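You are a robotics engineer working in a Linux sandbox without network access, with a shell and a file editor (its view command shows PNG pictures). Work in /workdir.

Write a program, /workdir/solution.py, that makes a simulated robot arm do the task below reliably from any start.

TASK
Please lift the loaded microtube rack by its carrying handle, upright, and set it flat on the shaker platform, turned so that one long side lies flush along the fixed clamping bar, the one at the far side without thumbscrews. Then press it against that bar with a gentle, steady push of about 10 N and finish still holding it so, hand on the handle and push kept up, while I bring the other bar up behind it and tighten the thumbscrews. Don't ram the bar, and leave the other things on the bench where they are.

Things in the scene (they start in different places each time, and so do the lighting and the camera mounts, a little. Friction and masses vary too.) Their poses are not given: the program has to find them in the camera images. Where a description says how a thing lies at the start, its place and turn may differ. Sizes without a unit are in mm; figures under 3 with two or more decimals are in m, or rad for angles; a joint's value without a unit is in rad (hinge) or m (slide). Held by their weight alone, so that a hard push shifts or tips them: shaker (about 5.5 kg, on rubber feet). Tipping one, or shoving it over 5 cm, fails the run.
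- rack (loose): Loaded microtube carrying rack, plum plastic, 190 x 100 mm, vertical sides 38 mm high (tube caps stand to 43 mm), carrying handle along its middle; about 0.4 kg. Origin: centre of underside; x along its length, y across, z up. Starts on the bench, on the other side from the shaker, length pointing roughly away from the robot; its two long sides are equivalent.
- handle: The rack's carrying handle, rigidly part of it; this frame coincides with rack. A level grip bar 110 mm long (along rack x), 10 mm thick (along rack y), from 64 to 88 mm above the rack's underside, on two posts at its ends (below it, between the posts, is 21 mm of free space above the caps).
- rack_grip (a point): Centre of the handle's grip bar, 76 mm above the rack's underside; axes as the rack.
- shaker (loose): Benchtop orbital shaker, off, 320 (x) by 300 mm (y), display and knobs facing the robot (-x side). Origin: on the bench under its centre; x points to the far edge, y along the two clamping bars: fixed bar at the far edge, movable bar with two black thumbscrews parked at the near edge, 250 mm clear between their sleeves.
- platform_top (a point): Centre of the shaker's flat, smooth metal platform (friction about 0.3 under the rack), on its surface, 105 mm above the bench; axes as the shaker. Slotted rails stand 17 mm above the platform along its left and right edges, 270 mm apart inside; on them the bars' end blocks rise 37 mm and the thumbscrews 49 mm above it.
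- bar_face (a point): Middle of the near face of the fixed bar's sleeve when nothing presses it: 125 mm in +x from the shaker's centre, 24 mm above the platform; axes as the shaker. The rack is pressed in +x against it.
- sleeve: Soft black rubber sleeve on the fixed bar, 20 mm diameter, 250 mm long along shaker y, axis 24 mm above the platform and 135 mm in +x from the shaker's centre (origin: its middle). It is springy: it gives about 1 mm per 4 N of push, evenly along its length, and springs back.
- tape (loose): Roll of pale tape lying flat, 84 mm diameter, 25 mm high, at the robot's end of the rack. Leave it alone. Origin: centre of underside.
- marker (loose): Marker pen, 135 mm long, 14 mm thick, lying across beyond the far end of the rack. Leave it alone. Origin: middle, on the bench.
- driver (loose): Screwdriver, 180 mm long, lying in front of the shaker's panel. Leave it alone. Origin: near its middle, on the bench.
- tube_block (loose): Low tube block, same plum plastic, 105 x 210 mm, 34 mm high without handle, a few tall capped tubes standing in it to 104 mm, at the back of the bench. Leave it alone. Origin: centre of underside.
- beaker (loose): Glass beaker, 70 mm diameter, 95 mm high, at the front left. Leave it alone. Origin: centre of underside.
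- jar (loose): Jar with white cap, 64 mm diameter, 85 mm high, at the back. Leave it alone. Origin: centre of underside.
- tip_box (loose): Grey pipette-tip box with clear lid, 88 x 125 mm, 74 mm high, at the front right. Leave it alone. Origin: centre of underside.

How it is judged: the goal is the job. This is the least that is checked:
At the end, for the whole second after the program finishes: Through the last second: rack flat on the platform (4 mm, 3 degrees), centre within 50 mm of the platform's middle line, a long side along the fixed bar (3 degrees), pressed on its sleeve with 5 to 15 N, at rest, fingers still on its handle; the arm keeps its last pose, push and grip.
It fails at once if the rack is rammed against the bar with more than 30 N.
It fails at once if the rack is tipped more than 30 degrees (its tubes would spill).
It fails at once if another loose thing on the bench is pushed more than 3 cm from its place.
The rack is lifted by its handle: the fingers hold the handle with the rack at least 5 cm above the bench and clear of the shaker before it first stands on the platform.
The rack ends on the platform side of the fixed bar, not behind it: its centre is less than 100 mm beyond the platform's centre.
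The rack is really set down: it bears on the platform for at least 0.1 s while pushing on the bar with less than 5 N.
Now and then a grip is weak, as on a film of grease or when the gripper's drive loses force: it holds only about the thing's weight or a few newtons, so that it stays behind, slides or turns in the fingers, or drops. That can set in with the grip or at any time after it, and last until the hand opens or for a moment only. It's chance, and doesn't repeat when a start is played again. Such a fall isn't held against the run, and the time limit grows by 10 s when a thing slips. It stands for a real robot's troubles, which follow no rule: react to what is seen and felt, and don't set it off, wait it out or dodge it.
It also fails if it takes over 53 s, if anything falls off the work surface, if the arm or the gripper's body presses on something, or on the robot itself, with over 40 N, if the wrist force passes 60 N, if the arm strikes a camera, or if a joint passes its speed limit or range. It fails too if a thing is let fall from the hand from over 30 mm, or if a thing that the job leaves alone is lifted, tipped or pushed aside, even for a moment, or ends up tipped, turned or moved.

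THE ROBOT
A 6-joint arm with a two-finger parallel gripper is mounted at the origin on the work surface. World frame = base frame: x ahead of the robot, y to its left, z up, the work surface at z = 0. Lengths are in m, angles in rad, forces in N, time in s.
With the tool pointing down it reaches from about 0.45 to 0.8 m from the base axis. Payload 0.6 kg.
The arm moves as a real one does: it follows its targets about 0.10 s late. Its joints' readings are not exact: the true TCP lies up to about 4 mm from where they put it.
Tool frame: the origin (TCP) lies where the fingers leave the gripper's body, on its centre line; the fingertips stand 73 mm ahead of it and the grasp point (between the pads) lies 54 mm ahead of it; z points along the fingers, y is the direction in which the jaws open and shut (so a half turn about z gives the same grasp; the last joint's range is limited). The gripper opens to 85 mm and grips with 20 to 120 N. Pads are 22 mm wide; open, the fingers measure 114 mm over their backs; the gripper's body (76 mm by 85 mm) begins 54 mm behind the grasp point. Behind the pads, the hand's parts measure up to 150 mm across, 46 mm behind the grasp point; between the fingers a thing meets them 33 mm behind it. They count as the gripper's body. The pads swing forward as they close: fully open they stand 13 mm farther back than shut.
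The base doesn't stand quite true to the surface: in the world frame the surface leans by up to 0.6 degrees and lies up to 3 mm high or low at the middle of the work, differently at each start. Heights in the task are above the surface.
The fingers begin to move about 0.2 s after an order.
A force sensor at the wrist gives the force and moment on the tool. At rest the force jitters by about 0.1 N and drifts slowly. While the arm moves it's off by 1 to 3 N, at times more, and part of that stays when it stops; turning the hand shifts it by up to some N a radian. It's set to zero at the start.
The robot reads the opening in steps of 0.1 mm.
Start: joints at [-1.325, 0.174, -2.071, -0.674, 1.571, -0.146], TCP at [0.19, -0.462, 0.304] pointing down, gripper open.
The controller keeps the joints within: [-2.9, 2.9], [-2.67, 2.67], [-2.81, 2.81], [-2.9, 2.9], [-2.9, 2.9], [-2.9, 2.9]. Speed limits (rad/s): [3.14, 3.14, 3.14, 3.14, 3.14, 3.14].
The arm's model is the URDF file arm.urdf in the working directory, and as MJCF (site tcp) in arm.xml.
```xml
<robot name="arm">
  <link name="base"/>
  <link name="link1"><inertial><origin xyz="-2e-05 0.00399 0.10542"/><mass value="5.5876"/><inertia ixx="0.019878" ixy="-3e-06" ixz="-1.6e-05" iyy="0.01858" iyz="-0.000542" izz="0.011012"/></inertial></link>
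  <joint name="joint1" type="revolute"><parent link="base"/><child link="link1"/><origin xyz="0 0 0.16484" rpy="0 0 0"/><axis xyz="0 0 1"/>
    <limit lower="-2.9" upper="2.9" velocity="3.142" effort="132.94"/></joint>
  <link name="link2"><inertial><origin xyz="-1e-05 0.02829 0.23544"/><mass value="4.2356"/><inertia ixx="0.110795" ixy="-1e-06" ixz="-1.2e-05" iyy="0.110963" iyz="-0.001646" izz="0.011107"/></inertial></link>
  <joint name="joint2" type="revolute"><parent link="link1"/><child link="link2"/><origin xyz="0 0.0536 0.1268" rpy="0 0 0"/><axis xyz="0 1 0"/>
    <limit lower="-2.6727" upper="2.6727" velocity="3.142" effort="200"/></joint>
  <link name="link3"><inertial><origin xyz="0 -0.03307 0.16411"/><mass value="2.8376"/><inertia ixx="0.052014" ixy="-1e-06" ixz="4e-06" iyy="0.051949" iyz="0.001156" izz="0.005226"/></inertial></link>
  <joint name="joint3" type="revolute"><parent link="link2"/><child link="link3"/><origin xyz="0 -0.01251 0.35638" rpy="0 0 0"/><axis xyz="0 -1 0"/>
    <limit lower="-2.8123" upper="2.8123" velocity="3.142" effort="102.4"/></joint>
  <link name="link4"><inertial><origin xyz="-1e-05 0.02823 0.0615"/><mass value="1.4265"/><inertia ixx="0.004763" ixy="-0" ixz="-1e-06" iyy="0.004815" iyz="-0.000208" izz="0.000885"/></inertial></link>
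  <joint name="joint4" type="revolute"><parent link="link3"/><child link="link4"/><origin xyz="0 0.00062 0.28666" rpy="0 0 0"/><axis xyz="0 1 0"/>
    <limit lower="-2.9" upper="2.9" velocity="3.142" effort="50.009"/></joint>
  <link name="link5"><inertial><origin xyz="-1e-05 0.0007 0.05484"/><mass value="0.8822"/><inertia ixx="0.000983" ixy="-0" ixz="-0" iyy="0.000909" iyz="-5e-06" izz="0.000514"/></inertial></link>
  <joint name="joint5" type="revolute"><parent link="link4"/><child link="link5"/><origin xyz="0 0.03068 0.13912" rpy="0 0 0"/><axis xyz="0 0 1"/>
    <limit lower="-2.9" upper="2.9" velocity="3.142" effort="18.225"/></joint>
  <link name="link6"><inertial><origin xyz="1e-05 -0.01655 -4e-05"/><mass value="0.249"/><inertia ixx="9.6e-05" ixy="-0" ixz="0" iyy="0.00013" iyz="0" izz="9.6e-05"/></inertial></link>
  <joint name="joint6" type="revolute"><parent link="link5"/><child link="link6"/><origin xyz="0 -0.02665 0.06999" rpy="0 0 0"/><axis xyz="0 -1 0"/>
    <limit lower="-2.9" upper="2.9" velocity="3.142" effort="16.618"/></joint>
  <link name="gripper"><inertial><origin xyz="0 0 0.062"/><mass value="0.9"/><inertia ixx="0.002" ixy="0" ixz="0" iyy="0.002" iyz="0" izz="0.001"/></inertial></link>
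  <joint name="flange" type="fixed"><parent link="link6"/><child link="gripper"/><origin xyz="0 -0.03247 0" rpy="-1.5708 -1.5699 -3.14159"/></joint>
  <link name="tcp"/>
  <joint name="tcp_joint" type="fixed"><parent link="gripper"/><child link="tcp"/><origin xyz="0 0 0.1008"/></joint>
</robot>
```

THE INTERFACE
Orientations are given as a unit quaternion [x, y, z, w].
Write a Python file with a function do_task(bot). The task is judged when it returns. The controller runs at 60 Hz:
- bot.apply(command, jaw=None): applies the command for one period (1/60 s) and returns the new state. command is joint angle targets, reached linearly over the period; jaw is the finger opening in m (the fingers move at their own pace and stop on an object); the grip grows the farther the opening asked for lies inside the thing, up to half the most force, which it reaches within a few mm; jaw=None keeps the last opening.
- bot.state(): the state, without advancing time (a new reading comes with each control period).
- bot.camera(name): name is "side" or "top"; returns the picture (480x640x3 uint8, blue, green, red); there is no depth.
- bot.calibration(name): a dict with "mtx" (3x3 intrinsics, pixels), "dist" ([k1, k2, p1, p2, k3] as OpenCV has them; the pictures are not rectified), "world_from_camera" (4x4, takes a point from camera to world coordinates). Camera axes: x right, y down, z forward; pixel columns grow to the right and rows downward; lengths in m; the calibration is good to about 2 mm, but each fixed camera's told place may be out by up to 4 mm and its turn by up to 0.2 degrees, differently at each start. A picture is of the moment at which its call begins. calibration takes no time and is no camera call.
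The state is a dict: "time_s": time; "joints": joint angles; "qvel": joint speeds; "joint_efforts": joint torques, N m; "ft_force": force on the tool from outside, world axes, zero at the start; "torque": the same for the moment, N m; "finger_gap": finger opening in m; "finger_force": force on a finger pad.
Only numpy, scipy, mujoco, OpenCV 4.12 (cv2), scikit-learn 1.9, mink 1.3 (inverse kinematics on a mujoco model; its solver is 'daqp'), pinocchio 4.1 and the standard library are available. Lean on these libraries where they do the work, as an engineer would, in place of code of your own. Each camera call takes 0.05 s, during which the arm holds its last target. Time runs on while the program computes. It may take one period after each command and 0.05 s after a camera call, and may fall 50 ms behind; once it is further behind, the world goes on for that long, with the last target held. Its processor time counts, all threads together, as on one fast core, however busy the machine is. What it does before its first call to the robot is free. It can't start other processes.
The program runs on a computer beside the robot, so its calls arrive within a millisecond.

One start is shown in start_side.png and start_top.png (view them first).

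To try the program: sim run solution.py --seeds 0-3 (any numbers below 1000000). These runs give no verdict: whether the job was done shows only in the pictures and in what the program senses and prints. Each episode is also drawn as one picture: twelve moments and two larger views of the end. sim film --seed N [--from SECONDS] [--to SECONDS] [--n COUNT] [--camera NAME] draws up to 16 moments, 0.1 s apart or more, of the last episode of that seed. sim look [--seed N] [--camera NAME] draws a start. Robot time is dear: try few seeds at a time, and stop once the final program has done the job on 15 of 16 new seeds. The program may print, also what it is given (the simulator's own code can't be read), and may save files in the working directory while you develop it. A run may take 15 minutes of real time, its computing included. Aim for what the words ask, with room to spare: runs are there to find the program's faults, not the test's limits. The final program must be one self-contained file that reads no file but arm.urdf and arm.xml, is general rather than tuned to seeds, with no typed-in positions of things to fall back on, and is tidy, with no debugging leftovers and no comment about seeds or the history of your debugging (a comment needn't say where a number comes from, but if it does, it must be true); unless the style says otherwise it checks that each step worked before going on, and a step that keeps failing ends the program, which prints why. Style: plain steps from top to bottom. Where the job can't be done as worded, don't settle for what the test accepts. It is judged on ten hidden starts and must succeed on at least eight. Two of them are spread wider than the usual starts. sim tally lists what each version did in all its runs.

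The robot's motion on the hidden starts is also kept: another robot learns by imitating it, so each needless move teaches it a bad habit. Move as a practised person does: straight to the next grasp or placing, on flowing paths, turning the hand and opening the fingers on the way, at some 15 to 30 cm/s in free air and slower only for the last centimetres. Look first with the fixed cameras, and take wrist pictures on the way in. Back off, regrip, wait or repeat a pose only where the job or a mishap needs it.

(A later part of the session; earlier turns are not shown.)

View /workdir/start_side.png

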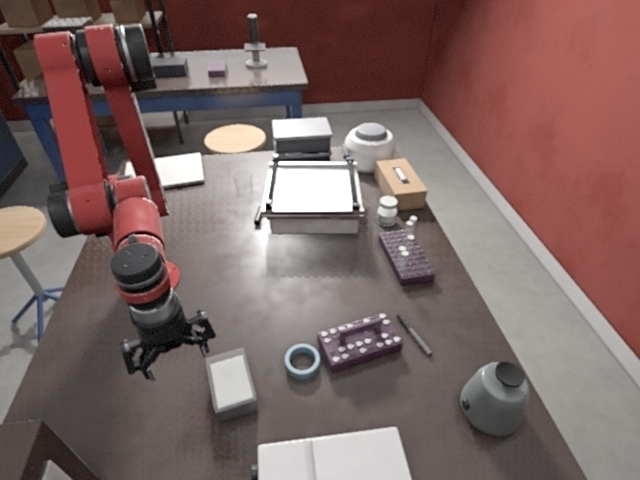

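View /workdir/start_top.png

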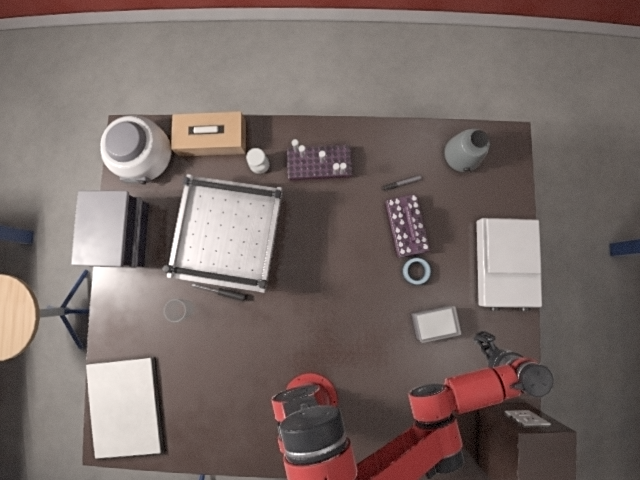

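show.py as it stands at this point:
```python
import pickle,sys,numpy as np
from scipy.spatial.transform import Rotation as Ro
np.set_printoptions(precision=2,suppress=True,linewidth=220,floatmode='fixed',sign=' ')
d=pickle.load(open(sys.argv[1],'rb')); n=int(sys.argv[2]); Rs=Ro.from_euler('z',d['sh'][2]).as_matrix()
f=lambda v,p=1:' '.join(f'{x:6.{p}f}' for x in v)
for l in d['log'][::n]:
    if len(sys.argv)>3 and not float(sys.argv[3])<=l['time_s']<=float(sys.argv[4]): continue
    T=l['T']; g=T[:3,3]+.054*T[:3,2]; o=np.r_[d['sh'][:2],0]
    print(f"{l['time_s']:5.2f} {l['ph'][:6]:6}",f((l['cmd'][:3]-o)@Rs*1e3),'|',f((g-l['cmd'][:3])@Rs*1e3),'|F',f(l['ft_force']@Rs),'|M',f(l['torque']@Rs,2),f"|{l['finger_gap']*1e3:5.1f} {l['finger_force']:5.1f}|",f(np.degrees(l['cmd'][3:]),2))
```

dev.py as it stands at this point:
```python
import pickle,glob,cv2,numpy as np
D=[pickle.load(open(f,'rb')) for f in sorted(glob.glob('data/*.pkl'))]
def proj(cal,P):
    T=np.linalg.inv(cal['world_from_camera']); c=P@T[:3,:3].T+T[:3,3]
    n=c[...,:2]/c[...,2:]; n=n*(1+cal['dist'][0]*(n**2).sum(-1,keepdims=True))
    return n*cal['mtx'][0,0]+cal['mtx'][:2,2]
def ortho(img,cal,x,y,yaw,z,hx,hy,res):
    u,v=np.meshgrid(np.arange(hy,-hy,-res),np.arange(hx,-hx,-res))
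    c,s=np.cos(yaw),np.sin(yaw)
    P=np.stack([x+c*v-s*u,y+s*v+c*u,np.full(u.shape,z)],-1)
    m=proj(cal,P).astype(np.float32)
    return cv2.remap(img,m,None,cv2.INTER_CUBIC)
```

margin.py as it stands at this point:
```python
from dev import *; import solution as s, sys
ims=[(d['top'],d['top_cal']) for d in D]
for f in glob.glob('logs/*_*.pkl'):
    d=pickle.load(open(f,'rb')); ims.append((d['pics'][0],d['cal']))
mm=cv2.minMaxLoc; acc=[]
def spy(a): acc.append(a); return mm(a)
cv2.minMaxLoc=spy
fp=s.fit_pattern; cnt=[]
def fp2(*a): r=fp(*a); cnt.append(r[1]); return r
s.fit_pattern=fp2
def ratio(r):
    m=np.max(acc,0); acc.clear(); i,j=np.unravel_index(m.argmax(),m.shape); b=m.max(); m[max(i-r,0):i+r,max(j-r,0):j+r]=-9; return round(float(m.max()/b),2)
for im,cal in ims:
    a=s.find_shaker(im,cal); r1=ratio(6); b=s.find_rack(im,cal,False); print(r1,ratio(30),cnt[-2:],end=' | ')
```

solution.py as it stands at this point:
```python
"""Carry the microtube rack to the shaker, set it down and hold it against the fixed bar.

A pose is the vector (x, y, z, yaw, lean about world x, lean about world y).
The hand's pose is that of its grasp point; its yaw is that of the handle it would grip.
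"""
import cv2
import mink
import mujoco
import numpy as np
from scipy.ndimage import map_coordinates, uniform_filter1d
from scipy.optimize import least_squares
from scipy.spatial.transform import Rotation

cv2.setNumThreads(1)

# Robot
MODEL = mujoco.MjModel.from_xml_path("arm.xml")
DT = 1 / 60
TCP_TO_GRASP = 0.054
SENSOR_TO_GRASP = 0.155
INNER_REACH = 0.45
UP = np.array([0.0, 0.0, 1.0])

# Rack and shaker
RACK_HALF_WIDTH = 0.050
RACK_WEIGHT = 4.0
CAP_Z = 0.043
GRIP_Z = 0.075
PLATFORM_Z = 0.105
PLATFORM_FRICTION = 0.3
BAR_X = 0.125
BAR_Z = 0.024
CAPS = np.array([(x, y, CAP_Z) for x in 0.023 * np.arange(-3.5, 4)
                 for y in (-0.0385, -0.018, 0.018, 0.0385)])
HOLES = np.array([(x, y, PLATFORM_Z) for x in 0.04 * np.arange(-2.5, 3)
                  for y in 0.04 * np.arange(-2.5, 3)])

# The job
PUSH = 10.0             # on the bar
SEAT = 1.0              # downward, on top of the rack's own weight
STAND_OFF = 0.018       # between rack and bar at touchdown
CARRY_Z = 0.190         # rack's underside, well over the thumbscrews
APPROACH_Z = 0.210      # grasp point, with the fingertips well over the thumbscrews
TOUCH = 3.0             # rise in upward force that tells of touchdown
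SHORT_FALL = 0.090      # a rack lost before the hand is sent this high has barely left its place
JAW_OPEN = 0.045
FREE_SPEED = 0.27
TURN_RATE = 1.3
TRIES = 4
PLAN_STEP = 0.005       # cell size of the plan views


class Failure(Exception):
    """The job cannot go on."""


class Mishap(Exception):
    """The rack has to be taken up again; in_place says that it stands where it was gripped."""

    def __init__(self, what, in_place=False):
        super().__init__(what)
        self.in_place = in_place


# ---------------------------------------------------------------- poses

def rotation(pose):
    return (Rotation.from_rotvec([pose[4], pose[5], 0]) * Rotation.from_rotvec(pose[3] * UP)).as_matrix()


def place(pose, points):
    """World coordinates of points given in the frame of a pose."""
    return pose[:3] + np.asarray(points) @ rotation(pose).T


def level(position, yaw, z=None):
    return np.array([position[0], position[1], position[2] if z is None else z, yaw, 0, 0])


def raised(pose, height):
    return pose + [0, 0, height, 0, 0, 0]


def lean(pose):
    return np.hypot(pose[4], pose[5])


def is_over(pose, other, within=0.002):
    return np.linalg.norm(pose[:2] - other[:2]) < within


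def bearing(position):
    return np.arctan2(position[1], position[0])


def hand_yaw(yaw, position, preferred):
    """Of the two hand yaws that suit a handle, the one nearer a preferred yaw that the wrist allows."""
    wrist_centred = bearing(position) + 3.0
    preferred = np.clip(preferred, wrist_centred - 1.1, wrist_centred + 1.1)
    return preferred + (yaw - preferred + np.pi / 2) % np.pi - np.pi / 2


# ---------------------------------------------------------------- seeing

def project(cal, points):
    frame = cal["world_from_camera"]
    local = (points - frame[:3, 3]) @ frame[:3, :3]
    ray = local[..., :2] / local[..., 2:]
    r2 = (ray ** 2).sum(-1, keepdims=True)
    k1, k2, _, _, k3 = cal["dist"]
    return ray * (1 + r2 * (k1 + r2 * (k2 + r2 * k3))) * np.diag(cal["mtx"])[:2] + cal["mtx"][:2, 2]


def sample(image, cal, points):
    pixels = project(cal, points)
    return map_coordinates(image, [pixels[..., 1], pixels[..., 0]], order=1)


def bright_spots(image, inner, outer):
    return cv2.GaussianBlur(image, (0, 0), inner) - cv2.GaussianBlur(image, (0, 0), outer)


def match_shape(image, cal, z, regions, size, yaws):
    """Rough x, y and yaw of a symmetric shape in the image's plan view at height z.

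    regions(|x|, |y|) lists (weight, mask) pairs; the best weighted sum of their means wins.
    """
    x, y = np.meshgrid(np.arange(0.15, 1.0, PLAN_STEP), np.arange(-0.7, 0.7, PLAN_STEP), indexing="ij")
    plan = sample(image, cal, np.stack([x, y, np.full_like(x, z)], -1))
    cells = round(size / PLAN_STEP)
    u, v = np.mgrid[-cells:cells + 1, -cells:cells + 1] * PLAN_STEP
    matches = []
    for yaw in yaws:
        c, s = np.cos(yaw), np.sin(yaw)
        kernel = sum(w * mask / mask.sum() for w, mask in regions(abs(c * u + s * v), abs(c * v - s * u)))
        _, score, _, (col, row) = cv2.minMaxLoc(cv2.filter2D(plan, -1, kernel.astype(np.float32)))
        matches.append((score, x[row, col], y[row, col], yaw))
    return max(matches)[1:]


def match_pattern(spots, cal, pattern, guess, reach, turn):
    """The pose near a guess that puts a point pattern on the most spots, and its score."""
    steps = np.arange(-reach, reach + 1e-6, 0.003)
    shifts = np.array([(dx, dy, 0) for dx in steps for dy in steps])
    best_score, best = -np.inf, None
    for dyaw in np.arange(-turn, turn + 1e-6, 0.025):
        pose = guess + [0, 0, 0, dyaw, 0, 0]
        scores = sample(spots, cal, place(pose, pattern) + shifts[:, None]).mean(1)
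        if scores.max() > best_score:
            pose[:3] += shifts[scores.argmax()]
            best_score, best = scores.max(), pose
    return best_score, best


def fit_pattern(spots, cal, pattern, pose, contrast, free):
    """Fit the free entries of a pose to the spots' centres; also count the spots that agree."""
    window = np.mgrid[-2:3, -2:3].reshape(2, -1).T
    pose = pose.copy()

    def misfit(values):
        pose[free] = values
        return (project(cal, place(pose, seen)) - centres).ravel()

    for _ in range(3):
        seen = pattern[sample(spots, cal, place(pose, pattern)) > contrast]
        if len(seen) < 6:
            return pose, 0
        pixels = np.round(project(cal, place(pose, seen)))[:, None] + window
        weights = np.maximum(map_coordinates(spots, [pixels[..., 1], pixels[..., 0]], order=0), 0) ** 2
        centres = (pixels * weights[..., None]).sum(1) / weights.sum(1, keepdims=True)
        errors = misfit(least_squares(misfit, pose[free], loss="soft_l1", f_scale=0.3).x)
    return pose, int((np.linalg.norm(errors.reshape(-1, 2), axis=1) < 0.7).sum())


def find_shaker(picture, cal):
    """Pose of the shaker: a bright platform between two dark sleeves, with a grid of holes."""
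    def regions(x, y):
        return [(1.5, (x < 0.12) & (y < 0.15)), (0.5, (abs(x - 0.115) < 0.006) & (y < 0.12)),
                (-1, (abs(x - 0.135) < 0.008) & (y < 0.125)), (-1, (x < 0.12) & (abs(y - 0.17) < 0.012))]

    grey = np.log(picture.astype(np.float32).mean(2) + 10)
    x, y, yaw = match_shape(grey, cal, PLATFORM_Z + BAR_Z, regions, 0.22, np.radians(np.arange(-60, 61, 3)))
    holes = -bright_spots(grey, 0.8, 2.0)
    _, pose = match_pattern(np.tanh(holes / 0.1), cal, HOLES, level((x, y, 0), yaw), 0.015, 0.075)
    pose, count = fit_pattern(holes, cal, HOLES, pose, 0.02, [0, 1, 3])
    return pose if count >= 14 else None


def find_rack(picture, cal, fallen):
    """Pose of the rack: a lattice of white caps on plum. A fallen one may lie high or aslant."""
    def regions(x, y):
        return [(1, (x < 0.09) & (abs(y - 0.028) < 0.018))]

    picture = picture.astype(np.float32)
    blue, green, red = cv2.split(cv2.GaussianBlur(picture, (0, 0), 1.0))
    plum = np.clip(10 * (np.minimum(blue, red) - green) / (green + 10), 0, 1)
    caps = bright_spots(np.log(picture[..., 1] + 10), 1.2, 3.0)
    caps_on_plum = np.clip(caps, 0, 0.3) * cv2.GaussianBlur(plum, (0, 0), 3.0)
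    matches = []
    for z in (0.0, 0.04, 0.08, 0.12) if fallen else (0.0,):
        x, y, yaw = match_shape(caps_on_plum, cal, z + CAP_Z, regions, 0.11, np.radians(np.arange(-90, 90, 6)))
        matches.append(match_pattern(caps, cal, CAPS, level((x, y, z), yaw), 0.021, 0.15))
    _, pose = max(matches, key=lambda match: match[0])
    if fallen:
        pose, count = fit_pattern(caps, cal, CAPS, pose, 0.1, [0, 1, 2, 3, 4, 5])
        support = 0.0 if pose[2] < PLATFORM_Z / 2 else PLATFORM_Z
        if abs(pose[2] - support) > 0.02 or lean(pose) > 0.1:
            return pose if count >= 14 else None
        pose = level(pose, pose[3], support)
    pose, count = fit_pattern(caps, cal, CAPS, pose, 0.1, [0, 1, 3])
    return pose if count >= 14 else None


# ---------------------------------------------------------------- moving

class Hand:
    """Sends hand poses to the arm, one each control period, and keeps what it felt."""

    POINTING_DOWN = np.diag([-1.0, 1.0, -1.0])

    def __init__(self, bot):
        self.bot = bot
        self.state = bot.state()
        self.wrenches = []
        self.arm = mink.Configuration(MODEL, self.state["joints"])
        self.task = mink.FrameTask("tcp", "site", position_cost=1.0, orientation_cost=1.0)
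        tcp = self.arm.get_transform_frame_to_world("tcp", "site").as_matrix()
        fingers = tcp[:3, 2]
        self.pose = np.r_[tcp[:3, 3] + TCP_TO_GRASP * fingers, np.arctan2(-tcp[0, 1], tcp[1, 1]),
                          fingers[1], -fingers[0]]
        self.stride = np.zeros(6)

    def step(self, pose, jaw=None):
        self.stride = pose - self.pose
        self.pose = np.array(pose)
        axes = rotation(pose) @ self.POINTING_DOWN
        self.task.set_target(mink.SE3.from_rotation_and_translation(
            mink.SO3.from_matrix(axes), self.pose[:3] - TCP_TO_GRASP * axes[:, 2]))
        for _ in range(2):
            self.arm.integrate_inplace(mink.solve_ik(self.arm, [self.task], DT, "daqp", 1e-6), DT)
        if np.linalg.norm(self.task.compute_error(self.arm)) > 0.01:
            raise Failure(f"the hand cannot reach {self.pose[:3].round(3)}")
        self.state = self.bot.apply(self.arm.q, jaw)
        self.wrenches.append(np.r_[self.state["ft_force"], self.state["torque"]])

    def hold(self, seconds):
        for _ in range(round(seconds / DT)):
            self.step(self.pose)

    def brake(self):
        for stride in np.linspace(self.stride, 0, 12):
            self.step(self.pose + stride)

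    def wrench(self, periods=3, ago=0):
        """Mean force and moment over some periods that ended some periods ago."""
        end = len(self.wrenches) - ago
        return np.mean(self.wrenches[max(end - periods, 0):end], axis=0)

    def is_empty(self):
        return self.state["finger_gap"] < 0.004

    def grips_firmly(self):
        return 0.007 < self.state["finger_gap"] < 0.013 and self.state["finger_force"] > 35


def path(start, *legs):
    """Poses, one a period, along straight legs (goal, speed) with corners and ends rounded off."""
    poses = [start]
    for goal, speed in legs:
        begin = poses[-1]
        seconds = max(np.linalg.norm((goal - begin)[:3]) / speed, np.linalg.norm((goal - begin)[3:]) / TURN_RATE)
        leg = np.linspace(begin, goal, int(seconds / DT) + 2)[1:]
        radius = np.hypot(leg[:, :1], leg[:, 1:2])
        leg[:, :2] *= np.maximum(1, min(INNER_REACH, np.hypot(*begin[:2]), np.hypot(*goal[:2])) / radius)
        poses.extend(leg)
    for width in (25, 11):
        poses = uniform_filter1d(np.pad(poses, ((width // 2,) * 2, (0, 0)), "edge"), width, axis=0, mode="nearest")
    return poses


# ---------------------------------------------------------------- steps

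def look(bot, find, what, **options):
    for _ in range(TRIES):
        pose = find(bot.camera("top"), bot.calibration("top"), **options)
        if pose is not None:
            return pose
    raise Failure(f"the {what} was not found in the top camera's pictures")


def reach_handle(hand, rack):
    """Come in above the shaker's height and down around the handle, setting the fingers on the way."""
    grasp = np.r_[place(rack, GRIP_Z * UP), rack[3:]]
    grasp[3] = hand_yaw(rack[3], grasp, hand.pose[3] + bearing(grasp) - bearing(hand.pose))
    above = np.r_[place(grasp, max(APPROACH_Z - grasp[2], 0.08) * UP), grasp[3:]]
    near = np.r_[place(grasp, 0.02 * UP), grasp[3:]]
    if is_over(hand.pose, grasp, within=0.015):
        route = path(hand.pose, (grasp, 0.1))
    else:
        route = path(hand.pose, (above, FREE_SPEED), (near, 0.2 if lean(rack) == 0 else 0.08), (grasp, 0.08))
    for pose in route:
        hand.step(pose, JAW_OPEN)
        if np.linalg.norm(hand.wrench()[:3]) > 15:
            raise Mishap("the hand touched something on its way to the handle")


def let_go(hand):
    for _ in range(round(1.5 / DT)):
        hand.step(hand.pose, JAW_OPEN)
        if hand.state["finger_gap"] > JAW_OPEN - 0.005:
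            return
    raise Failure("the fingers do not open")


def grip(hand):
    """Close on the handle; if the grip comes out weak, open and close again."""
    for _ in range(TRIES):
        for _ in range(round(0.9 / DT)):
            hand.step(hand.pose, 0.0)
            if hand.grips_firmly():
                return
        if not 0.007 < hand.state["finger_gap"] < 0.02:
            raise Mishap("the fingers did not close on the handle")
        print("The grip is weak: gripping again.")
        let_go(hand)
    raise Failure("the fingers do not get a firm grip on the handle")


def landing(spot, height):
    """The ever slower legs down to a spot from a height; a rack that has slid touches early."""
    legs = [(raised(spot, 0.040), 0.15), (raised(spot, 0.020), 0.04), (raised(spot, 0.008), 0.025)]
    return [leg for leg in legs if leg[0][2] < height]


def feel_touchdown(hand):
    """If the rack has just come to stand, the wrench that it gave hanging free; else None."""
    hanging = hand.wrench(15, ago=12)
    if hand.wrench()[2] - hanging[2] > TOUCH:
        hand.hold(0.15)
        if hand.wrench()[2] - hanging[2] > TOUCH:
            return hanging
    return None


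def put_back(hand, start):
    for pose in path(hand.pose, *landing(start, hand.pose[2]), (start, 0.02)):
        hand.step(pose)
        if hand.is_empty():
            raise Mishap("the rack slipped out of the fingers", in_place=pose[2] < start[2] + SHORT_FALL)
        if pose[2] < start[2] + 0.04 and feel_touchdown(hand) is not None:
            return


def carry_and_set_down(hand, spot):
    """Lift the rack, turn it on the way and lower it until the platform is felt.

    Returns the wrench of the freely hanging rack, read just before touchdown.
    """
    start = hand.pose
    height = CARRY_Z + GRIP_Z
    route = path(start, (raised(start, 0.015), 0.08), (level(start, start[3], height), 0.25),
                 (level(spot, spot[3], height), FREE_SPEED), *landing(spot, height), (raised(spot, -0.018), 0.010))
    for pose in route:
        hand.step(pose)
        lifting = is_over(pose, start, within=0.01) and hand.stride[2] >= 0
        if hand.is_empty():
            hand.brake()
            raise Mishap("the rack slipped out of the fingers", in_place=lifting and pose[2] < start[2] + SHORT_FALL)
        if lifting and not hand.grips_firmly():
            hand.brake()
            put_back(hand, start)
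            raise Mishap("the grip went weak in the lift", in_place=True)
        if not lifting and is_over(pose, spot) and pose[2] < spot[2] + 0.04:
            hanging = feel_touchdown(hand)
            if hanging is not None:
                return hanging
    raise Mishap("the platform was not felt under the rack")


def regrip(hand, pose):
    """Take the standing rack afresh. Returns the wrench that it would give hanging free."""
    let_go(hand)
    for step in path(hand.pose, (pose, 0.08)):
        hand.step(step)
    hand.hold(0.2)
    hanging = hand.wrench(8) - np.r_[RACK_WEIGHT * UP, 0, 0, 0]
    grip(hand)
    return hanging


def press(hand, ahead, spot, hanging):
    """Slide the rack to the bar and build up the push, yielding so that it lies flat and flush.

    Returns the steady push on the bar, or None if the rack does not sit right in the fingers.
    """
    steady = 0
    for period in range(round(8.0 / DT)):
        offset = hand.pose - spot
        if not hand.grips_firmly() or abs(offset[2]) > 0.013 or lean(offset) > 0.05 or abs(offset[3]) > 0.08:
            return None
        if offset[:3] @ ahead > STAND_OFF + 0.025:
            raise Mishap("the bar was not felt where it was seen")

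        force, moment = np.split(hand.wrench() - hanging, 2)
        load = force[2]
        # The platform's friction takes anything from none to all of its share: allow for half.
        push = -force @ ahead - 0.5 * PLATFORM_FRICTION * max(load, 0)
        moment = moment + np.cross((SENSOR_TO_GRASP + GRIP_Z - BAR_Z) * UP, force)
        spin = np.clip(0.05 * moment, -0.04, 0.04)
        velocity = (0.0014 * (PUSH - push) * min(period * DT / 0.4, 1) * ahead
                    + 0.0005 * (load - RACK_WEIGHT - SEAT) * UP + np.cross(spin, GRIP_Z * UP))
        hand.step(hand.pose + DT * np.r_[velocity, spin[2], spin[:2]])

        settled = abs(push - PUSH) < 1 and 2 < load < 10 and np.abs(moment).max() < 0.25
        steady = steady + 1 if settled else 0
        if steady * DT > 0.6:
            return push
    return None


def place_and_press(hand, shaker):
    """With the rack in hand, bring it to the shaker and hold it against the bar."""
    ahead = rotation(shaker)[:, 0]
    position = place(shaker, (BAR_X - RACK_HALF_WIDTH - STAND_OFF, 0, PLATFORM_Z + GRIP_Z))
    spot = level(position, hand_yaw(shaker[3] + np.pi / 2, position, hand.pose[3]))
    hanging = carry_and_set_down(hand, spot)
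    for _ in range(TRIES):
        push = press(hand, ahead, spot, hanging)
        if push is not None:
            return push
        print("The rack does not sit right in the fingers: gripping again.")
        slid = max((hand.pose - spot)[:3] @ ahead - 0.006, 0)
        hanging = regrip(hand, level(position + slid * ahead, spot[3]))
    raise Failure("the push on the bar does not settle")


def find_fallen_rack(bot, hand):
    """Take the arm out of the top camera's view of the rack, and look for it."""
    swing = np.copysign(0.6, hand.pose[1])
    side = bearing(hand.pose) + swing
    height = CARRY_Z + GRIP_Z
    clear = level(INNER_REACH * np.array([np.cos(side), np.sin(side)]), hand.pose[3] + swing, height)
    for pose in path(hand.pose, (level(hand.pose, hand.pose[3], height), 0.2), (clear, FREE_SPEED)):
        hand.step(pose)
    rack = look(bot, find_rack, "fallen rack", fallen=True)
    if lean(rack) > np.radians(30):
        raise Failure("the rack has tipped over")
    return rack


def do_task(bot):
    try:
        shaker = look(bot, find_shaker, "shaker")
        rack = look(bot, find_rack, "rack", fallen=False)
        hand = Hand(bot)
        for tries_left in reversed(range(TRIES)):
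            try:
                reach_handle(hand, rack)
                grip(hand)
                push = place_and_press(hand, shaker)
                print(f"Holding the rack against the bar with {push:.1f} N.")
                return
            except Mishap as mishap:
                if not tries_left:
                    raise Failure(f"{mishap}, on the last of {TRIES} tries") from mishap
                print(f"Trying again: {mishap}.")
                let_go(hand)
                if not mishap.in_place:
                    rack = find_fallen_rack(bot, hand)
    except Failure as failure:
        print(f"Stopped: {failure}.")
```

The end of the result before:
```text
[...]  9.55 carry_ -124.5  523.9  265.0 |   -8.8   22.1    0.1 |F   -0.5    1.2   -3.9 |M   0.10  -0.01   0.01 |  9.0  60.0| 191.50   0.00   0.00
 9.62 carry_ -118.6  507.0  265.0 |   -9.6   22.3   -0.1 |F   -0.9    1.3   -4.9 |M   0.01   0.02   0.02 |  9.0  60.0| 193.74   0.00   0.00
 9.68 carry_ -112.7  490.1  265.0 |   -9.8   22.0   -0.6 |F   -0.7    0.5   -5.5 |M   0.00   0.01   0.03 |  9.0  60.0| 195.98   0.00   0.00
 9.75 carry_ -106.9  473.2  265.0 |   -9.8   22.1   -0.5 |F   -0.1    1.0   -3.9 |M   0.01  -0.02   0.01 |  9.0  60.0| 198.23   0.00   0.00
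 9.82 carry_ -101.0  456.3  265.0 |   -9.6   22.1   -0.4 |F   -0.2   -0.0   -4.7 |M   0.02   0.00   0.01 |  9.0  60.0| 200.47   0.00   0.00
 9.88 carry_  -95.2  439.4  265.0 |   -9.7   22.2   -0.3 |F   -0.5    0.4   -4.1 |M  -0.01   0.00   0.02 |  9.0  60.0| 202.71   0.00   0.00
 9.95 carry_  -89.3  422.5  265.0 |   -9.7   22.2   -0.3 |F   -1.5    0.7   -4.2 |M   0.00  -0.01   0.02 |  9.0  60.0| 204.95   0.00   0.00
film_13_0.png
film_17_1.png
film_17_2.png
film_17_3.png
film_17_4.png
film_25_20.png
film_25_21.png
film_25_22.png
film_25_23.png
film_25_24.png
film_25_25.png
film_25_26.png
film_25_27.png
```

```bash
cd /workdir; python show.py logs/439_-329.pkl 12 9.6 17 | cut -c1-150; sed -i 's/m\[max(i-r,0):i+r,max(j-r,0):j+r\]=-9; return round(float(m.max()\/b),2)/m[max(i-r,0):i+r,max(j-r,0):j+r]=-9; k,l=np.unravel_index(m.argmax(),m.shape); return round(float(b),2),round(float(m.max()\/b),2),int(k-i)*5,int(l-j)*5/; s/,end=. | .//' margin.py; python margin.py
```

View /workdir/pics/film_25_21.png

```text
 9.75 carry_  -13.9  568.1  265.0 |   -4.5   23.6    0.2 |F   -0.2    0.3   -3.6 |M  -0.02  -0.01   0.00 |  9.2  56.8| 147.49  -0.00   0.00
 9.95 carry_   -7.3  514.8  265.0 |   -4.4   23.6    0.5 |F    0.9   -0.3   -3.9 |M  -0.02   0.01  -0.01 |  9.2  56.8| 141.21  -0.00   0.00
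10.15 carry_   -0.6  461.6  265.0 |   -4.3   23.8    0.7 |F    0.1   -0.6   -3.4 |M  -0.04   0.00  -0.01 |  9.2  56.8| 134.94  -0.00   0.00
10.35 carry_    6.0  408.3  265.0 |   -4.3   23.9    0.9 |F   -0.1    0.3   -2.5 |M  -0.02   0.01  -0.00 |  9.2  56.8| 128.67  -0.00   0.00
10.55 carry_   12.7  355.0  265.0 |   -4.2   24.1    1.0 |F    0.5    0.0   -3.3 |M  -0.02   0.01   0.01 |  9.2  56.8| 122.39  -0.00   0.00
10.75 carry_   19.3  301.8  265.0 |   -4.2   24.2    1.0 |F   -0.1    0.5   -3.0 |M  -0.03   0.01  -0.01 |  9.2  56.8| 116.12  -0.00   0.00
10.95 carry_   26.0  248.5  265.0 |   -4.5   24.5    1.2 |F   -0.3    0.1   -3.3 |M  -0.02   0.03  -0.00 |  9.2  56.8| 109.85  -0.00   0.00
11.15 carry_   32.6  195.3  265.0 |   -4.3   24.6    1.4 |F    0.4    0.1   -4.5 |M  -0.02   0.02  -0.01 |  9.2  56.8| 103.58  -0.00   0.00
11.35 carry_   39.3  142.0  265.0 |   -4.2   24.7    1.3 |F    0.6    0.4   -3.6 |M  -0.01   0.01  -0.01 |  9.2  56.8|  97.30  -0.00   0.00
11.55 carry_   45.9   88.8  265.0 |   -4.2   24.9    1.1 |F    0.2    0.5   -3.5 |M  -0.02   0.03  -0.00 |  9.2  56.8|  91.03  -0.00   0.00
11.75 carry_   52.2   38.2  263.5 |   -3.7   22.6    2.3 |F    0.1    0.4   -3.6 |M  -0.06   0.02   0.00 |  9.2  56.8|  85.07  -0.00   0.00
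11.95 carry_   56.1    7.3  251.0 |   -2.2   11.4    8.2 |F   -0.0   -1.2   -2.5 |M  -0.11  -0.00  -0.00 |  9.2  56.8|  81.43  -0.00   0.00
12.15 carry_   57.0    0.0  229.4 |   -0.3    1.5    9.6 |F    0.1   -0.6   -3.3 |M  -0.11  -0.01  -0.01 |  9.2  56.8|  80.58  -0.00   0.00
12.35 carry_   57.0    0.0  214.1 |   -0.3    0.9    4.8 |F   -0.2    0.0   -3.8 |M  -0.01   0.04  -0.01 |  9.2  56.8|  80.58  -0.00   0.00
12.55 carry_   57.0    0.0  205.9 |    0.3    0.3    3.7 |F    0.2    0.2   -3.1 |M  -0.01   0.01  -0.01 |  9.2  56.8|  80.58  -0.00   0.00
12.75 carry_   57.0    0.0  199.2 |    0.2    0.1    3.0 |F    0.1    0.3   -3.4 |M  -0.00   0.00  -0.01 |  9.2  56.8|  80.58  -0.00   0.00
12.95 carry_   57.0    0.0  193.8 |    0.1   -0.0    2.4 |F   -0.3    0.2   -3.0 |M  -0.01   0.00   0.01 |  9.2  56.8|  80.58  -0.00   0.00
13.15 carry_   57.0    0.0  189.4 |    0.1   -0.0    1.8 |F    0.3    0.0   -3.2 |M  -0.00   0.01  -0.01 |  9.2  56.8|  80.58  -0.00   0.00
13.35 carry_   57.0    0.0  186.4 |    0.1    0.0    1.2 |F    0.2    0.0   -3.7 |M  -0.01   0.01  -0.00 |  9.2  56.8|  80.58  -0.00   0.00
13.55 carry_   57.0    0.0  184.3 |    0.1   -0.0    1.0 |F    0.1   -0.2   -3.1 |M  -0.03   0.03  -0.01 |  9.2  56.6|  80.58  -0.00   0.00
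13.75 hold     57.0    0.0  183.0 |    0.8   -0.4    1.8 |F   -0.6    1.4    2.1 |M   0.28   0.55  -0.05 |  9.2  57.2|  80.58  -0.00   0.00
13.95 press    57.4   -0.0  183.1 |    0.6   -0.4    1.5 |F   -0.2    1.7    4.6 |M   0.32   0.48  -0.04 |  9.2  57.0|  80.56   0.03   0.15
14.15 press    59.4   -0.0  183.5 |   -0.9   -0.7    0.8 |F   -1.6    1.8    6.1 |M   0.37   0.71  -0.03 |  9.2  56.9|  80.54   0.07   0.40
14.35 press    62.0   -0.0  183.9 |   -1.6   -1.3    0.4 |F   -2.3    0.0    4.1 |M   0.02   0.58   0.01 |  9.2  56.5|  80.54   0.10   0.51
14.55 press    64.5   -0.0  184.2 |   -1.5   -0.9    0.0 |F   -2.2   -0.4    4.3 |M  -0.12   0.49   0.00 |  9.2  56.5|  80.54   0.11   0.54
14.75 press    67.0   -0.0  184.4 |   -1.3   -0.3   -0.2 |F   -2.1   -0.5    3.4 |M  -0.12   0.45  -0.01 |  9.2  56.4|  80.54   0.11   0.54
14.95 press    69.4   -0.0  184.6 |   -1.2    0.1   -0.4 |F   -2.1   -0.1    2.7 |M  -0.07   0.43   0.01 |  9.2  56.4|  80.54   0.10   0.51
15.15 press    71.9   -0.0  184.7 |   -1.3    0.3   -0.6 |F   -1.8    0.1    2.1 |M  -0.06   0.39   0.01 |  9.2  56.2|  80.55   0.10   0.51
15.35 press    74.1    0.0  184.8 |   -1.4    0.4   -0.7 |F   -6.5    2.4    4.4 |M   0.37   1.28  -0.11 |  9.2  56.6|  80.52   0.08   0.49
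15.55 press    75.0    0.0  185.1 |   -1.5    0.3   -1.1 |F   -8.9    2.5    5.8 |M   0.44   1.84  -0.07 |  9.2  57.0|  80.47   0.05   0.46
15.75 press    75.6    0.1  185.6 |   -1.8    0.2   -1.4 |F   -9.4    2.3    5.7 |M   0.45   1.97  -0.04 |  9.2  56.9|  80.44   0.03   0.45
15.95 press    76.1    0.1  185.9 |   -2.0    0.2   -1.8 |F   -9.7    2.3    5.1 |M   0.41   2.05  -0.01 |  9.2  56.9|  80.43   0.02   0.45
16.15 press    76.5    0.1  186.3 |   -2.2    0.2   -2.0 |F  -10.0    2.1    4.6 |M   0.39   2.10  -0.01 |  9.2  56.8|  80.42   0.01   0.46
16.35 press    76.8    0.1  186.6 |   -2.4    0.2   -2.3 |F   -9.9    2.0    4.2 |M   0.36   2.14  -0.02 |  9.2  56.8|  80.41  -0.00   0.48
16.55 press    77.2    0.1  186.9 |   -2.6    0.2   -2.5 |F  -10.5    1.8    4.1 |M   0.35   2.18  -0.01 |  9.2  56.8|  80.41  -0.01   0.51
16.75 press    77.4    0.1  187.1 |   -2.7    0.2   -2.7 |F  -10.2    1.7    3.7 |M   0.32   2.19   0.01 |  9.2  56.7|  80.41   0.00   0.53
16.95 press    77.6    0.1  187.3 |   -2.8    0.2   -2.8 |F  -10.2    1.8    3.4 |M   0.29   2.19   0.00 |  9.2  56.7|  80.41   0.01   0.54
(1.8, 0.75, -10, -45) (0.05, 0.5, 195, -240) [36, 23]
(1.5, 0.91, 40, 560) (0.03, 0.59, 230, 160) [36, 23]
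(2.09, 0.68, -35, 0) (0.04, 0.7, 255, 180) [36, 23]
(1.64, 0.7, 85, 1025) (0.05, 0.46, 240, -350) [36, 23]
(1.88, 0.77, -5, -35) (0.05, 0.66, 45, 450) [36, 23]
(1.75, 0.76, -5, -45) (0.06, 0.48, 245, 115) [36, 23]
(1.62, 0.79, -20, 590) (0.05, 0.66, 190, 265) [36, 23]
(1.42, 0.87, 75, 890) (0.04, 0.44, 310, -210) [36, 23]
(1.89, 0.71, 5, -40) (0.04, 0.6, -145, 490) [36, 23]
(1.63, 0.77, -5, -35) (0.04, 0.71, 50, 345) [36, 23]
(1.88, 0.72, -35, -5) (0.05, 0.68, 175, 330) [34, 23]
(1.64, 0.76, -10, -45) (0.05, 0.49, 205, -225) [36, 23]
(1.88, 0.73, -5, -35) (0.04, 0.53, 350, -415) [36, 22]
(2.09, 0.67, -35, 0) (0.04, 0.7, 255, 180) [36, 23]
(1.47, 0.91, 10, 430) (0.06, 0.67, -45, 795) [36, 23]
(1.83, 0.68, 65, 385) (0.06, 0.56, 5, 810) [36, 23]
(1.73, 0.78, 0, -40) (0.06, 0.55, -65, 925) [36, 23]
(2.22, 0.67, 35, 5) (0.05, 0.65, 70, 765) [31, 23]
(1.64, 0.7, 85, 1025) (0.05, 0.46, 245, -335) [36, 23]
(1.88, 0.77, -5, -35) (0.05, 0.64, 50, 450) [36, 23]
(1.57, 0.67, 5, 30) (0.03, 0.76, 235, -360) [36, 21]
(1.55, 0.71, 50, 990) (0.04, 0.61, 355, -125) [36, 23]
(1.26, 0.8, 45, 850) (0.04, 0.61, 210, -265) [36, 23]
(1.49, 0.92, 40, 560) (0.03, 0.59, 225, 160) [36, 23]
```

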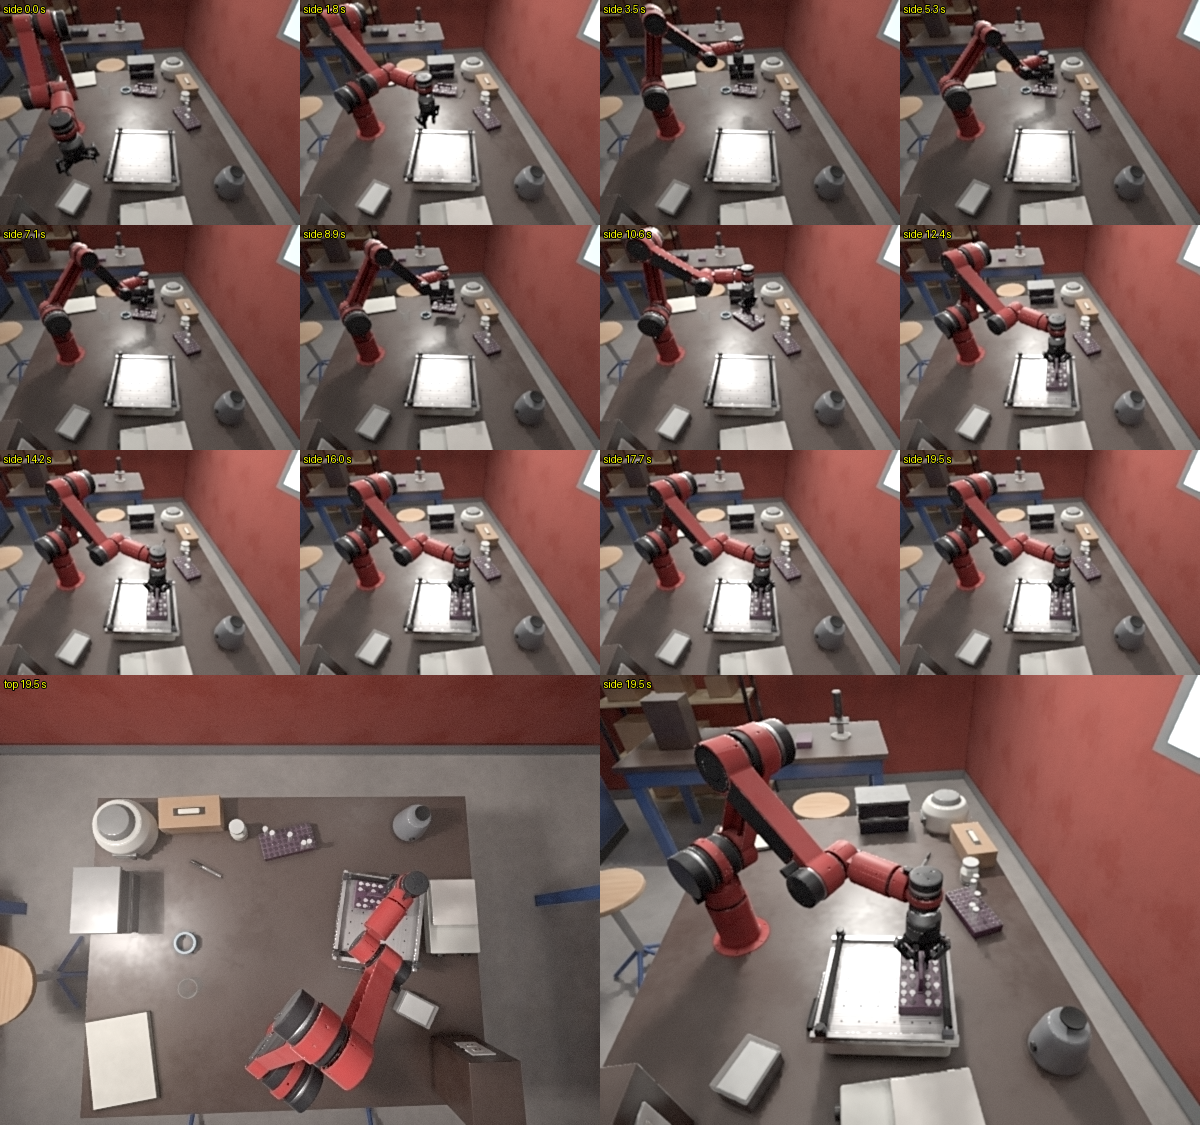

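```bash
cd /workdir; python - <<'E'
s=open('solution.py').read()
a=s.index("def match_shape"); b=s.index("def match_pattern")
s=s[:a]+'''def match_shape(image, cal, z, regions, size, yaws):
    """The three likeliest rough (x, y, yaw) of a symmetric shape in the image's plan view at height z.

    regions(|x|, |y|) lists (weight, mask) pairs; the score is the weighted sum of their means.
    """
    x, y = np.meshgrid(np.arange(0.15, 1.0, PLAN_STEP), np.arange(-0.7, 0.7, PLAN_STEP), indexing="ij")
    plan = sample(image, cal, np.stack([x, y, np.full_like(x, z)], -1))
    cells = round(size / PLAN_STEP)
    u, v = np.mgrid[-cells:cells + 1, -cells:cells + 1] * PLAN_STEP
    scores = []
    for yaw in yaws:
        c, s = np.cos(yaw), np.sin(yaw)
        kernel = sum(w * mask / mask.sum() for w, mask in regions(abs(c * u + s * v), abs(c * v - s * u)))
        scores.append(cv2.filter2D(plan, -1, kernel.astype(np.float32)))
    scores = np.array(scores)
    matches = []
    for _ in range(3):
        turn, row, col = np.unravel_index(scores.argmax(), scores.shape)
        matches.append((x[row, col], y[row, col], yaws[turn]))
        scores[:, np.hypot(x - x[row, col], y - y[row, col]) < size] = -np.inf
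    return matches


'''+s[b:]
a=s.index("def match_pattern"); b=s.index("def fit_pattern")
s=s[:a]+'''def match_pattern(spots, cal, pattern, guesses, reach, turn):
    """The pose near one of the guesses that best puts a point pattern on the spots."""
    steps = np.arange(-reach, reach + 1e-6, 0.003)
    shifts = np.array([(dx, dy, 0) for dx in steps for dy in steps])
    best_score, best = -np.inf, None
    for guess, dyaw in itertools.product(guesses, np.arange(-turn, turn + 1e-6, 0.025)):
        pose = guess + [0, 0, 0, dyaw, 0, 0]
        scores = sample(spots, cal, place(pose, pattern) + shifts[:, None]).mean(1)
        if scores.max() > best_score:
            pose[:3] += shifts[scores.argmax()]
            best_score, best = scores.max(), pose
    return best


'''+s[b:]
s=s.replace('import cv2\n','import itertools\n\nimport cv2\n',1)
s=s.replace('''    x, y, yaw = match_shape(grey, cal, PLATFORM_Z + BAR_Z, regions, 0.22, np.radians(np.arange(-60, 61, 3)))
''','''    yaws = np.radians(np.arange(-60, 61, 3))
    guesses = [level((x, y, 0), yaw) for x, y, yaw in match_shape(grey, cal, PLATFORM_Z + BAR_Z, regions, 0.22, yaws)]
''')
s=s.replace("_, pose = match_pattern(np.tanh(holes / 0.1), cal, HOLES, level((x, y, 0), yaw), 0.015, 0.075)","pose = match_pattern(np.tanh(holes / 0.1), cal, HOLES, guesses, 0.015, 0.075)")
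a=s.index("    matches = []\n    for z in"); b=s.index("    if fallen:\n")
s=s[:a]+'''    yaws = np.radians(np.arange(-90, 90, 6))
    heights = (0.0, 0.04, 0.08, 0.12) if fallen else (0.0,)
    guesses = [level((x, y, z), yaw) for z in heights
               for x, y, yaw in match_shape(caps_on_plum, cal, z + CAP_Z, regions, 0.11, yaws)]
    pose = match_pattern(caps, cal, CAPS, guesses, 0.021, 0.15)
'''+s[b:]
s=s.replace('self.state["finger_force"] > 35','self.state["finger_force"] > 45')
open('solution.py','w').write(s)
E
cat > margin.py <<'E'
from dev import *; import solution as s, sys, time
np.set_printoptions(precision=3,suppress=True,linewidth=200)
ims=[(d['top'],d['top_cal']) for d in D]
for f in glob.glob('logs/*_*.pkl'):
    d=pickle.load(open(f,'rb')); ims.append((d['pics'][0],d['cal']))
mp=s.match_pattern; out=[]
def spy(sp,cal,pat,gs,*a):
    out.append(np.array([s.sample(sp,cal,s.place(mp(sp,cal,pat,[g],*a),pat)).mean() for g in gs])); return mp(sp,cal,pat,gs,*a)
s.match_pattern=spy
for im,cal in ims:
    a=s.find_shaker(im,cal); b=s.find_rack(im,cal,False); print(*out,a[[0,1,3]],b[[0,1,3]]); out.clear()
E
python margin.py
cat > inject.py <<'E'

_inj={"t":None}
def INJECT(h,jaw):
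    t=h.state["time_s"]
    if _inj["t"] is None and sys._getframe(2).f_code.co_name=="carry_and_set_down" and h.pose[2]>0.24:
        d=np.linalg.norm(h.pose[:2]-place(SH[0],(0.057,0,0))[:2])
        if d<DIST: _inj["t"]=t; print("inject",round(t,2),round(d,3))
    if _inj["t"] is not None and t<_inj["t"]+0.3: return 0.0125 if t<_inj["t"]+0.2 else 0.0
    return jaw
_fr=find_rack
def find_rack(*a,**k):
    r=_fr(*a,**k); print("rack",r); return r
E
(cat solution.py harness.py inject.py; echo "DIST=0.45") > ti.py; sim run ti.py --seeds 2 | grep -v printed: ; (cat solution.py harness.py inject.py; echo "DIST=0.11") > ti.py; sim run ti.py --seeds 3 | grep -v printed:
```

```text
[0.723 0.176 0.017] [0.255 0.061 0.087] [ 0.483 -0.155 -0.196] [ 0.578  0.223 -0.003]
[0.664 0.198 0.229] [0.223 0.05  0.098] [0.479 0.137 0.179] [ 0.587 -0.138  0.116]
[0.621 0.241 0.169] [0.246 0.066 0.073] [0.489 0.278 0.034] [ 0.541 -0.202  0.118]
[0.754 0.163 0.173] [0.241 0.057 0.068] [ 0.454 -0.339 -0.164] [ 0.572  0.328 -0.215]
[0.761 0.206 0.174] [0.25  0.087 0.07 ] [ 0.486 -0.176 -0.171] [ 0.48   0.154 -0.196]
[0.771 0.188 0.17 ] [0.27  0.062 0.15 ] [ 0.475  0.173 -0.108] [ 0.543 -0.104  0.485]
[0.678 0.158 0.227] [0.254 0.065 0.126] [ 0.55   0.095 -0.089] [ 0.623 -0.26  -0.518]
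[0.763 0.188 0.144] [0.244 0.059 0.142] [ 0.445 -0.221 -0.047] [0.457 0.175 0.068]
[0.814 0.177 0.017] [0.257 0.071 0.055] [ 0.57  -0.138  0.114] [ 0.675  0.116 -0.384]
[0.762 0.175 0.209] [0.229 0.08  0.069] [ 0.422 -0.106 -0.187] [0.46  0.261 0.089]
[0.648 0.169 0.211] [0.228 0.078 0.087] [0.553 0.26  0.109] [ 0.634 -0.338  0.541]
[0.723 0.18  0.139] [0.232 0.048 0.122] [ 0.552 -0.268 -0.143] [ 0.592  0.147 -0.147]
[0.788 0.163 0.034] [0.196 0.063 0.088] [ 0.504 -0.24  -0.157] [0.45  0.372 0.035]
[0.618 0.24  0.165] [0.244 0.067 0.073] [0.489 0.278 0.034] [ 0.541 -0.202  0.118]
[0.688 0.182 0.142] [0.239 0.083 0.054] [0.506 0.24  0.059] [ 0.576 -0.189  0.746]
[0.647 0.158 0.175] [0.255 0.078 0.059] [ 0.457  0.284 -0.069] [ 0.528 -0.211 -0.32 ]
[0.695 0.21  0.17 ] [0.212 0.066 0.067] [0.479 0.074 0.009] [ 0.594 -0.328  0.203]
[0.56  0.19  0.208] [0.275 0.071 0.069] [0.463 0.334 0.005] [ 0.447 -0.155 -0.207]
[0.753 0.167 0.167] [0.242 0.057 0.066] [ 0.454 -0.339 -0.164] [ 0.572  0.328 -0.215]
[0.76  0.205 0.181] [0.25  0.084 0.07 ] [ 0.486 -0.176 -0.171] [ 0.48   0.154 -0.196]
[0.783 0.172 0.131] [0.182 0.052 0.091] [ 0.439 -0.329 -0.164] [ 0.523  0.349 -0.331]
[0.728 0.161 0.188] [0.233 0.057 0.125] [ 0.481 -0.301  0.083] [ 0.454  0.126 -0.14 ]
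[0.748 0.146 0.169] [0.216 0.059 0.115] [ 0.481 -0.183 -0.05 ] [0.53  0.262 0.348]
[0.665 0.194 0.226] [0.227 0.049 0.113] [0.479 0.137 0.179] [ 0.587 -0.138  0.116]
seed 2: ran (25.12 s, 0.7 s of it while the program computed)
  peaks (forces smoothed over 0.04 s; joint_speed as a share of its limit): {'wrist_N': 11.22, 'joint_speed': 0.31}
    rack [ 0.5715  0.3276  0.     -0.2148  0.      0.    ]
    inject 7.58 0.45
    Trying again: the rack slipped out of the fingers.
    rack [ 0.5036 -0.0089  0.     -0.918   0.      0.    ]
    Holding the rack against the bar with 9.6 N.
    logs/454_-339.pkl end 22.7 min grip 0.0 q6 1.03 drift [-0.0984 -0.1151 -0.0412]
seed 2 drawn, picture: /workdir/pics/film_26_2.png
1 run
seed 3: ran (22.51 s, 0.71 s of it while the program computed)
  peaks (forces smoothed over 0.04 s; joint_speed as a share of its limit): {'wrist_N': 11.33, 'joint_speed': 0.26}
    rack [ 0.541  -0.2022  0.      0.1175  0.      0.    ]
    inject 6.48 0.107
    Trying again: the rack slipped out of the fingers.
    rack [0.5495 0.2528 0.105  1.471  0.     0.    ]
    Holding the rack against the bar with 9.6 N.
    logs/489_278.pkl end 20.1 min grip 0.0 q6 -1.25 drift [-0.1575 -0.1238 -0.2341]
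seed 3 drawn, picture: /workdir/pics/film_27_3.png
1 run
```

View /workdir/pics/film_26_2.png

```bash
cd /workdir; (cat solution.py harness.py inject.py; echo "DIST=0.20") > ti.py; sim run ti.py --seeds 1,4 | grep -v printed: ; (cat solution.py harness.py inject.py; echo "DIST=0.28") > ti.py; sim run ti.py --seeds 22,25 | grep -v printed:
```

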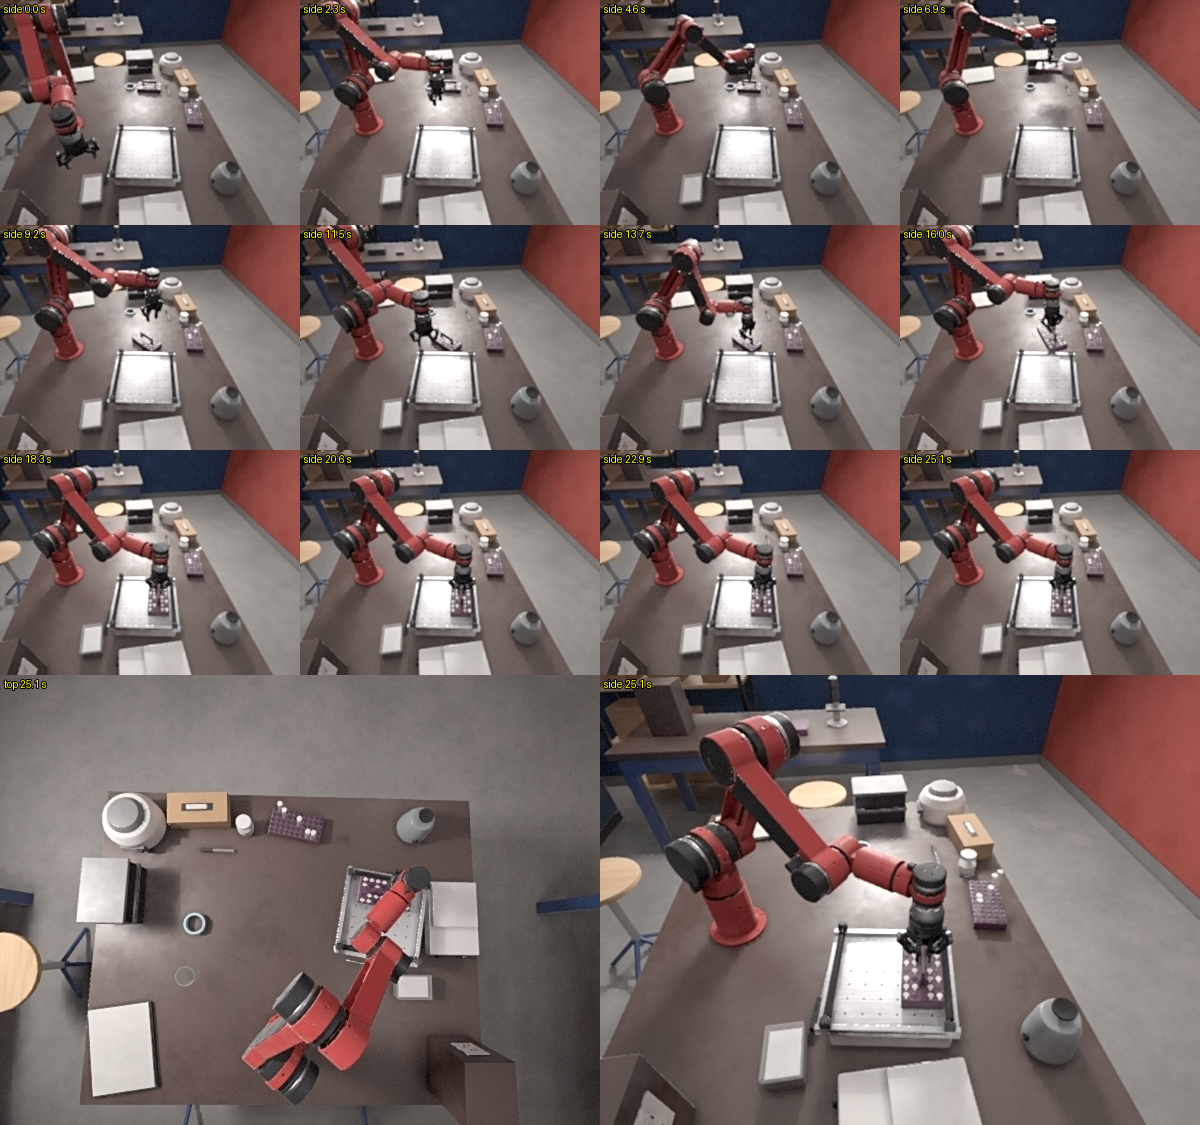

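```text
seed 1: ran (22.02 s, 0.68 s of it while the program computed)
  peaks (forces smoothed over 0.04 s; joint_speed as a share of its limit): {'wrist_N': 11.18, 'joint_speed': 0.55}
    rack [ 0.5869 -0.138   0.      0.1164  0.      0.    ]
    inject 5.72 0.198
    Trying again: the rack slipped out of the fingers.
    rack [ 0.5468  0.0275  0.1185 -0.7891 -0.1524 -0.1207]
    Holding the rack against the bar with 9.3 N.
    logs/479_137.pkl end 19.6 min grip 0.0 q6 1.51 drift [-0.1463  0.1072 -0.3782]
seed 4: ran (23.51 s, 0.69 s of it while the program computed)
  peaks (forces smoothed over 0.04 s; joint_speed as a share of its limit): {'wrist_N': 10.91, 'joint_speed': 0.31}
    rack [ 0.4801  0.1542  0.     -0.1964  0.      0.    ]
    inject 6.53 0.197
    Trying again: the rack slipped out of the fingers.
    rack [ 0.5014 -0.0705  0.1034 -1.0278  0.097  -0.0362]
    Holding the rack against the bar with 9.3 N.
    logs/486_-176.pkl end 21.1 min grip 0.0 q6 1.31 drift [ 0.0026 -0.0265 -0.1787]
seed 1 drawn, picture: /workdir/pics/film_29_1.png
seed 4 drawn, picture: /workdir/pics/film_29_4.png
2 run
seed 22: ran (23.42 s, 0.72 s of it while the program computed)
  peaks (forces smoothed over 0.04 s; joint_speed as a share of its limit): {'wrist_N': 11.59, 'joint_speed': 0.32}
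    rack [ 0.5756 -0.1893  0.      0.7462  0.      0.    ]
    inject 5.82 0.277
    Trying again: the rack slipped out of the fingers.
    rack [ 0.4957 -0.0227  0.      0.3444  0.      0.    ]
    Holding the rack against the bar with 9.5 N.
    logs/506_240.pkl end 21.0 min grip 0.0 q6 -1.35 drift [ 0.0768  0.0545 -0.1336]
seed 25: ran (23.72 s, 0.7 s of it while the program computed)
  peaks (forces smoothed over 0.04 s; joint_speed as a share of its limit): {'wrist_N': 11.15, 'joint_speed': 0.55}
    rack [0.5297 0.2618 0.     0.3476 0.     0.    ]
    inject 7.05 0.277
    Trying again: the rack slipped out of the fingers.
    rack [0.5355 0.0678 0.     0.1797 0.     0.    ]
    Holding the rack against the bar with 9.3 N.
    logs/481_-183.pkl end 21.3 min grip 0.0 q6 -1.97 drift [-0.0938 -0.129  -0.2214]
seed 22 drawn, picture: /workdir/pics/film_31_22.png
seed 25 drawn, picture: /workdir/pics/film_31_25.png
2 run
```

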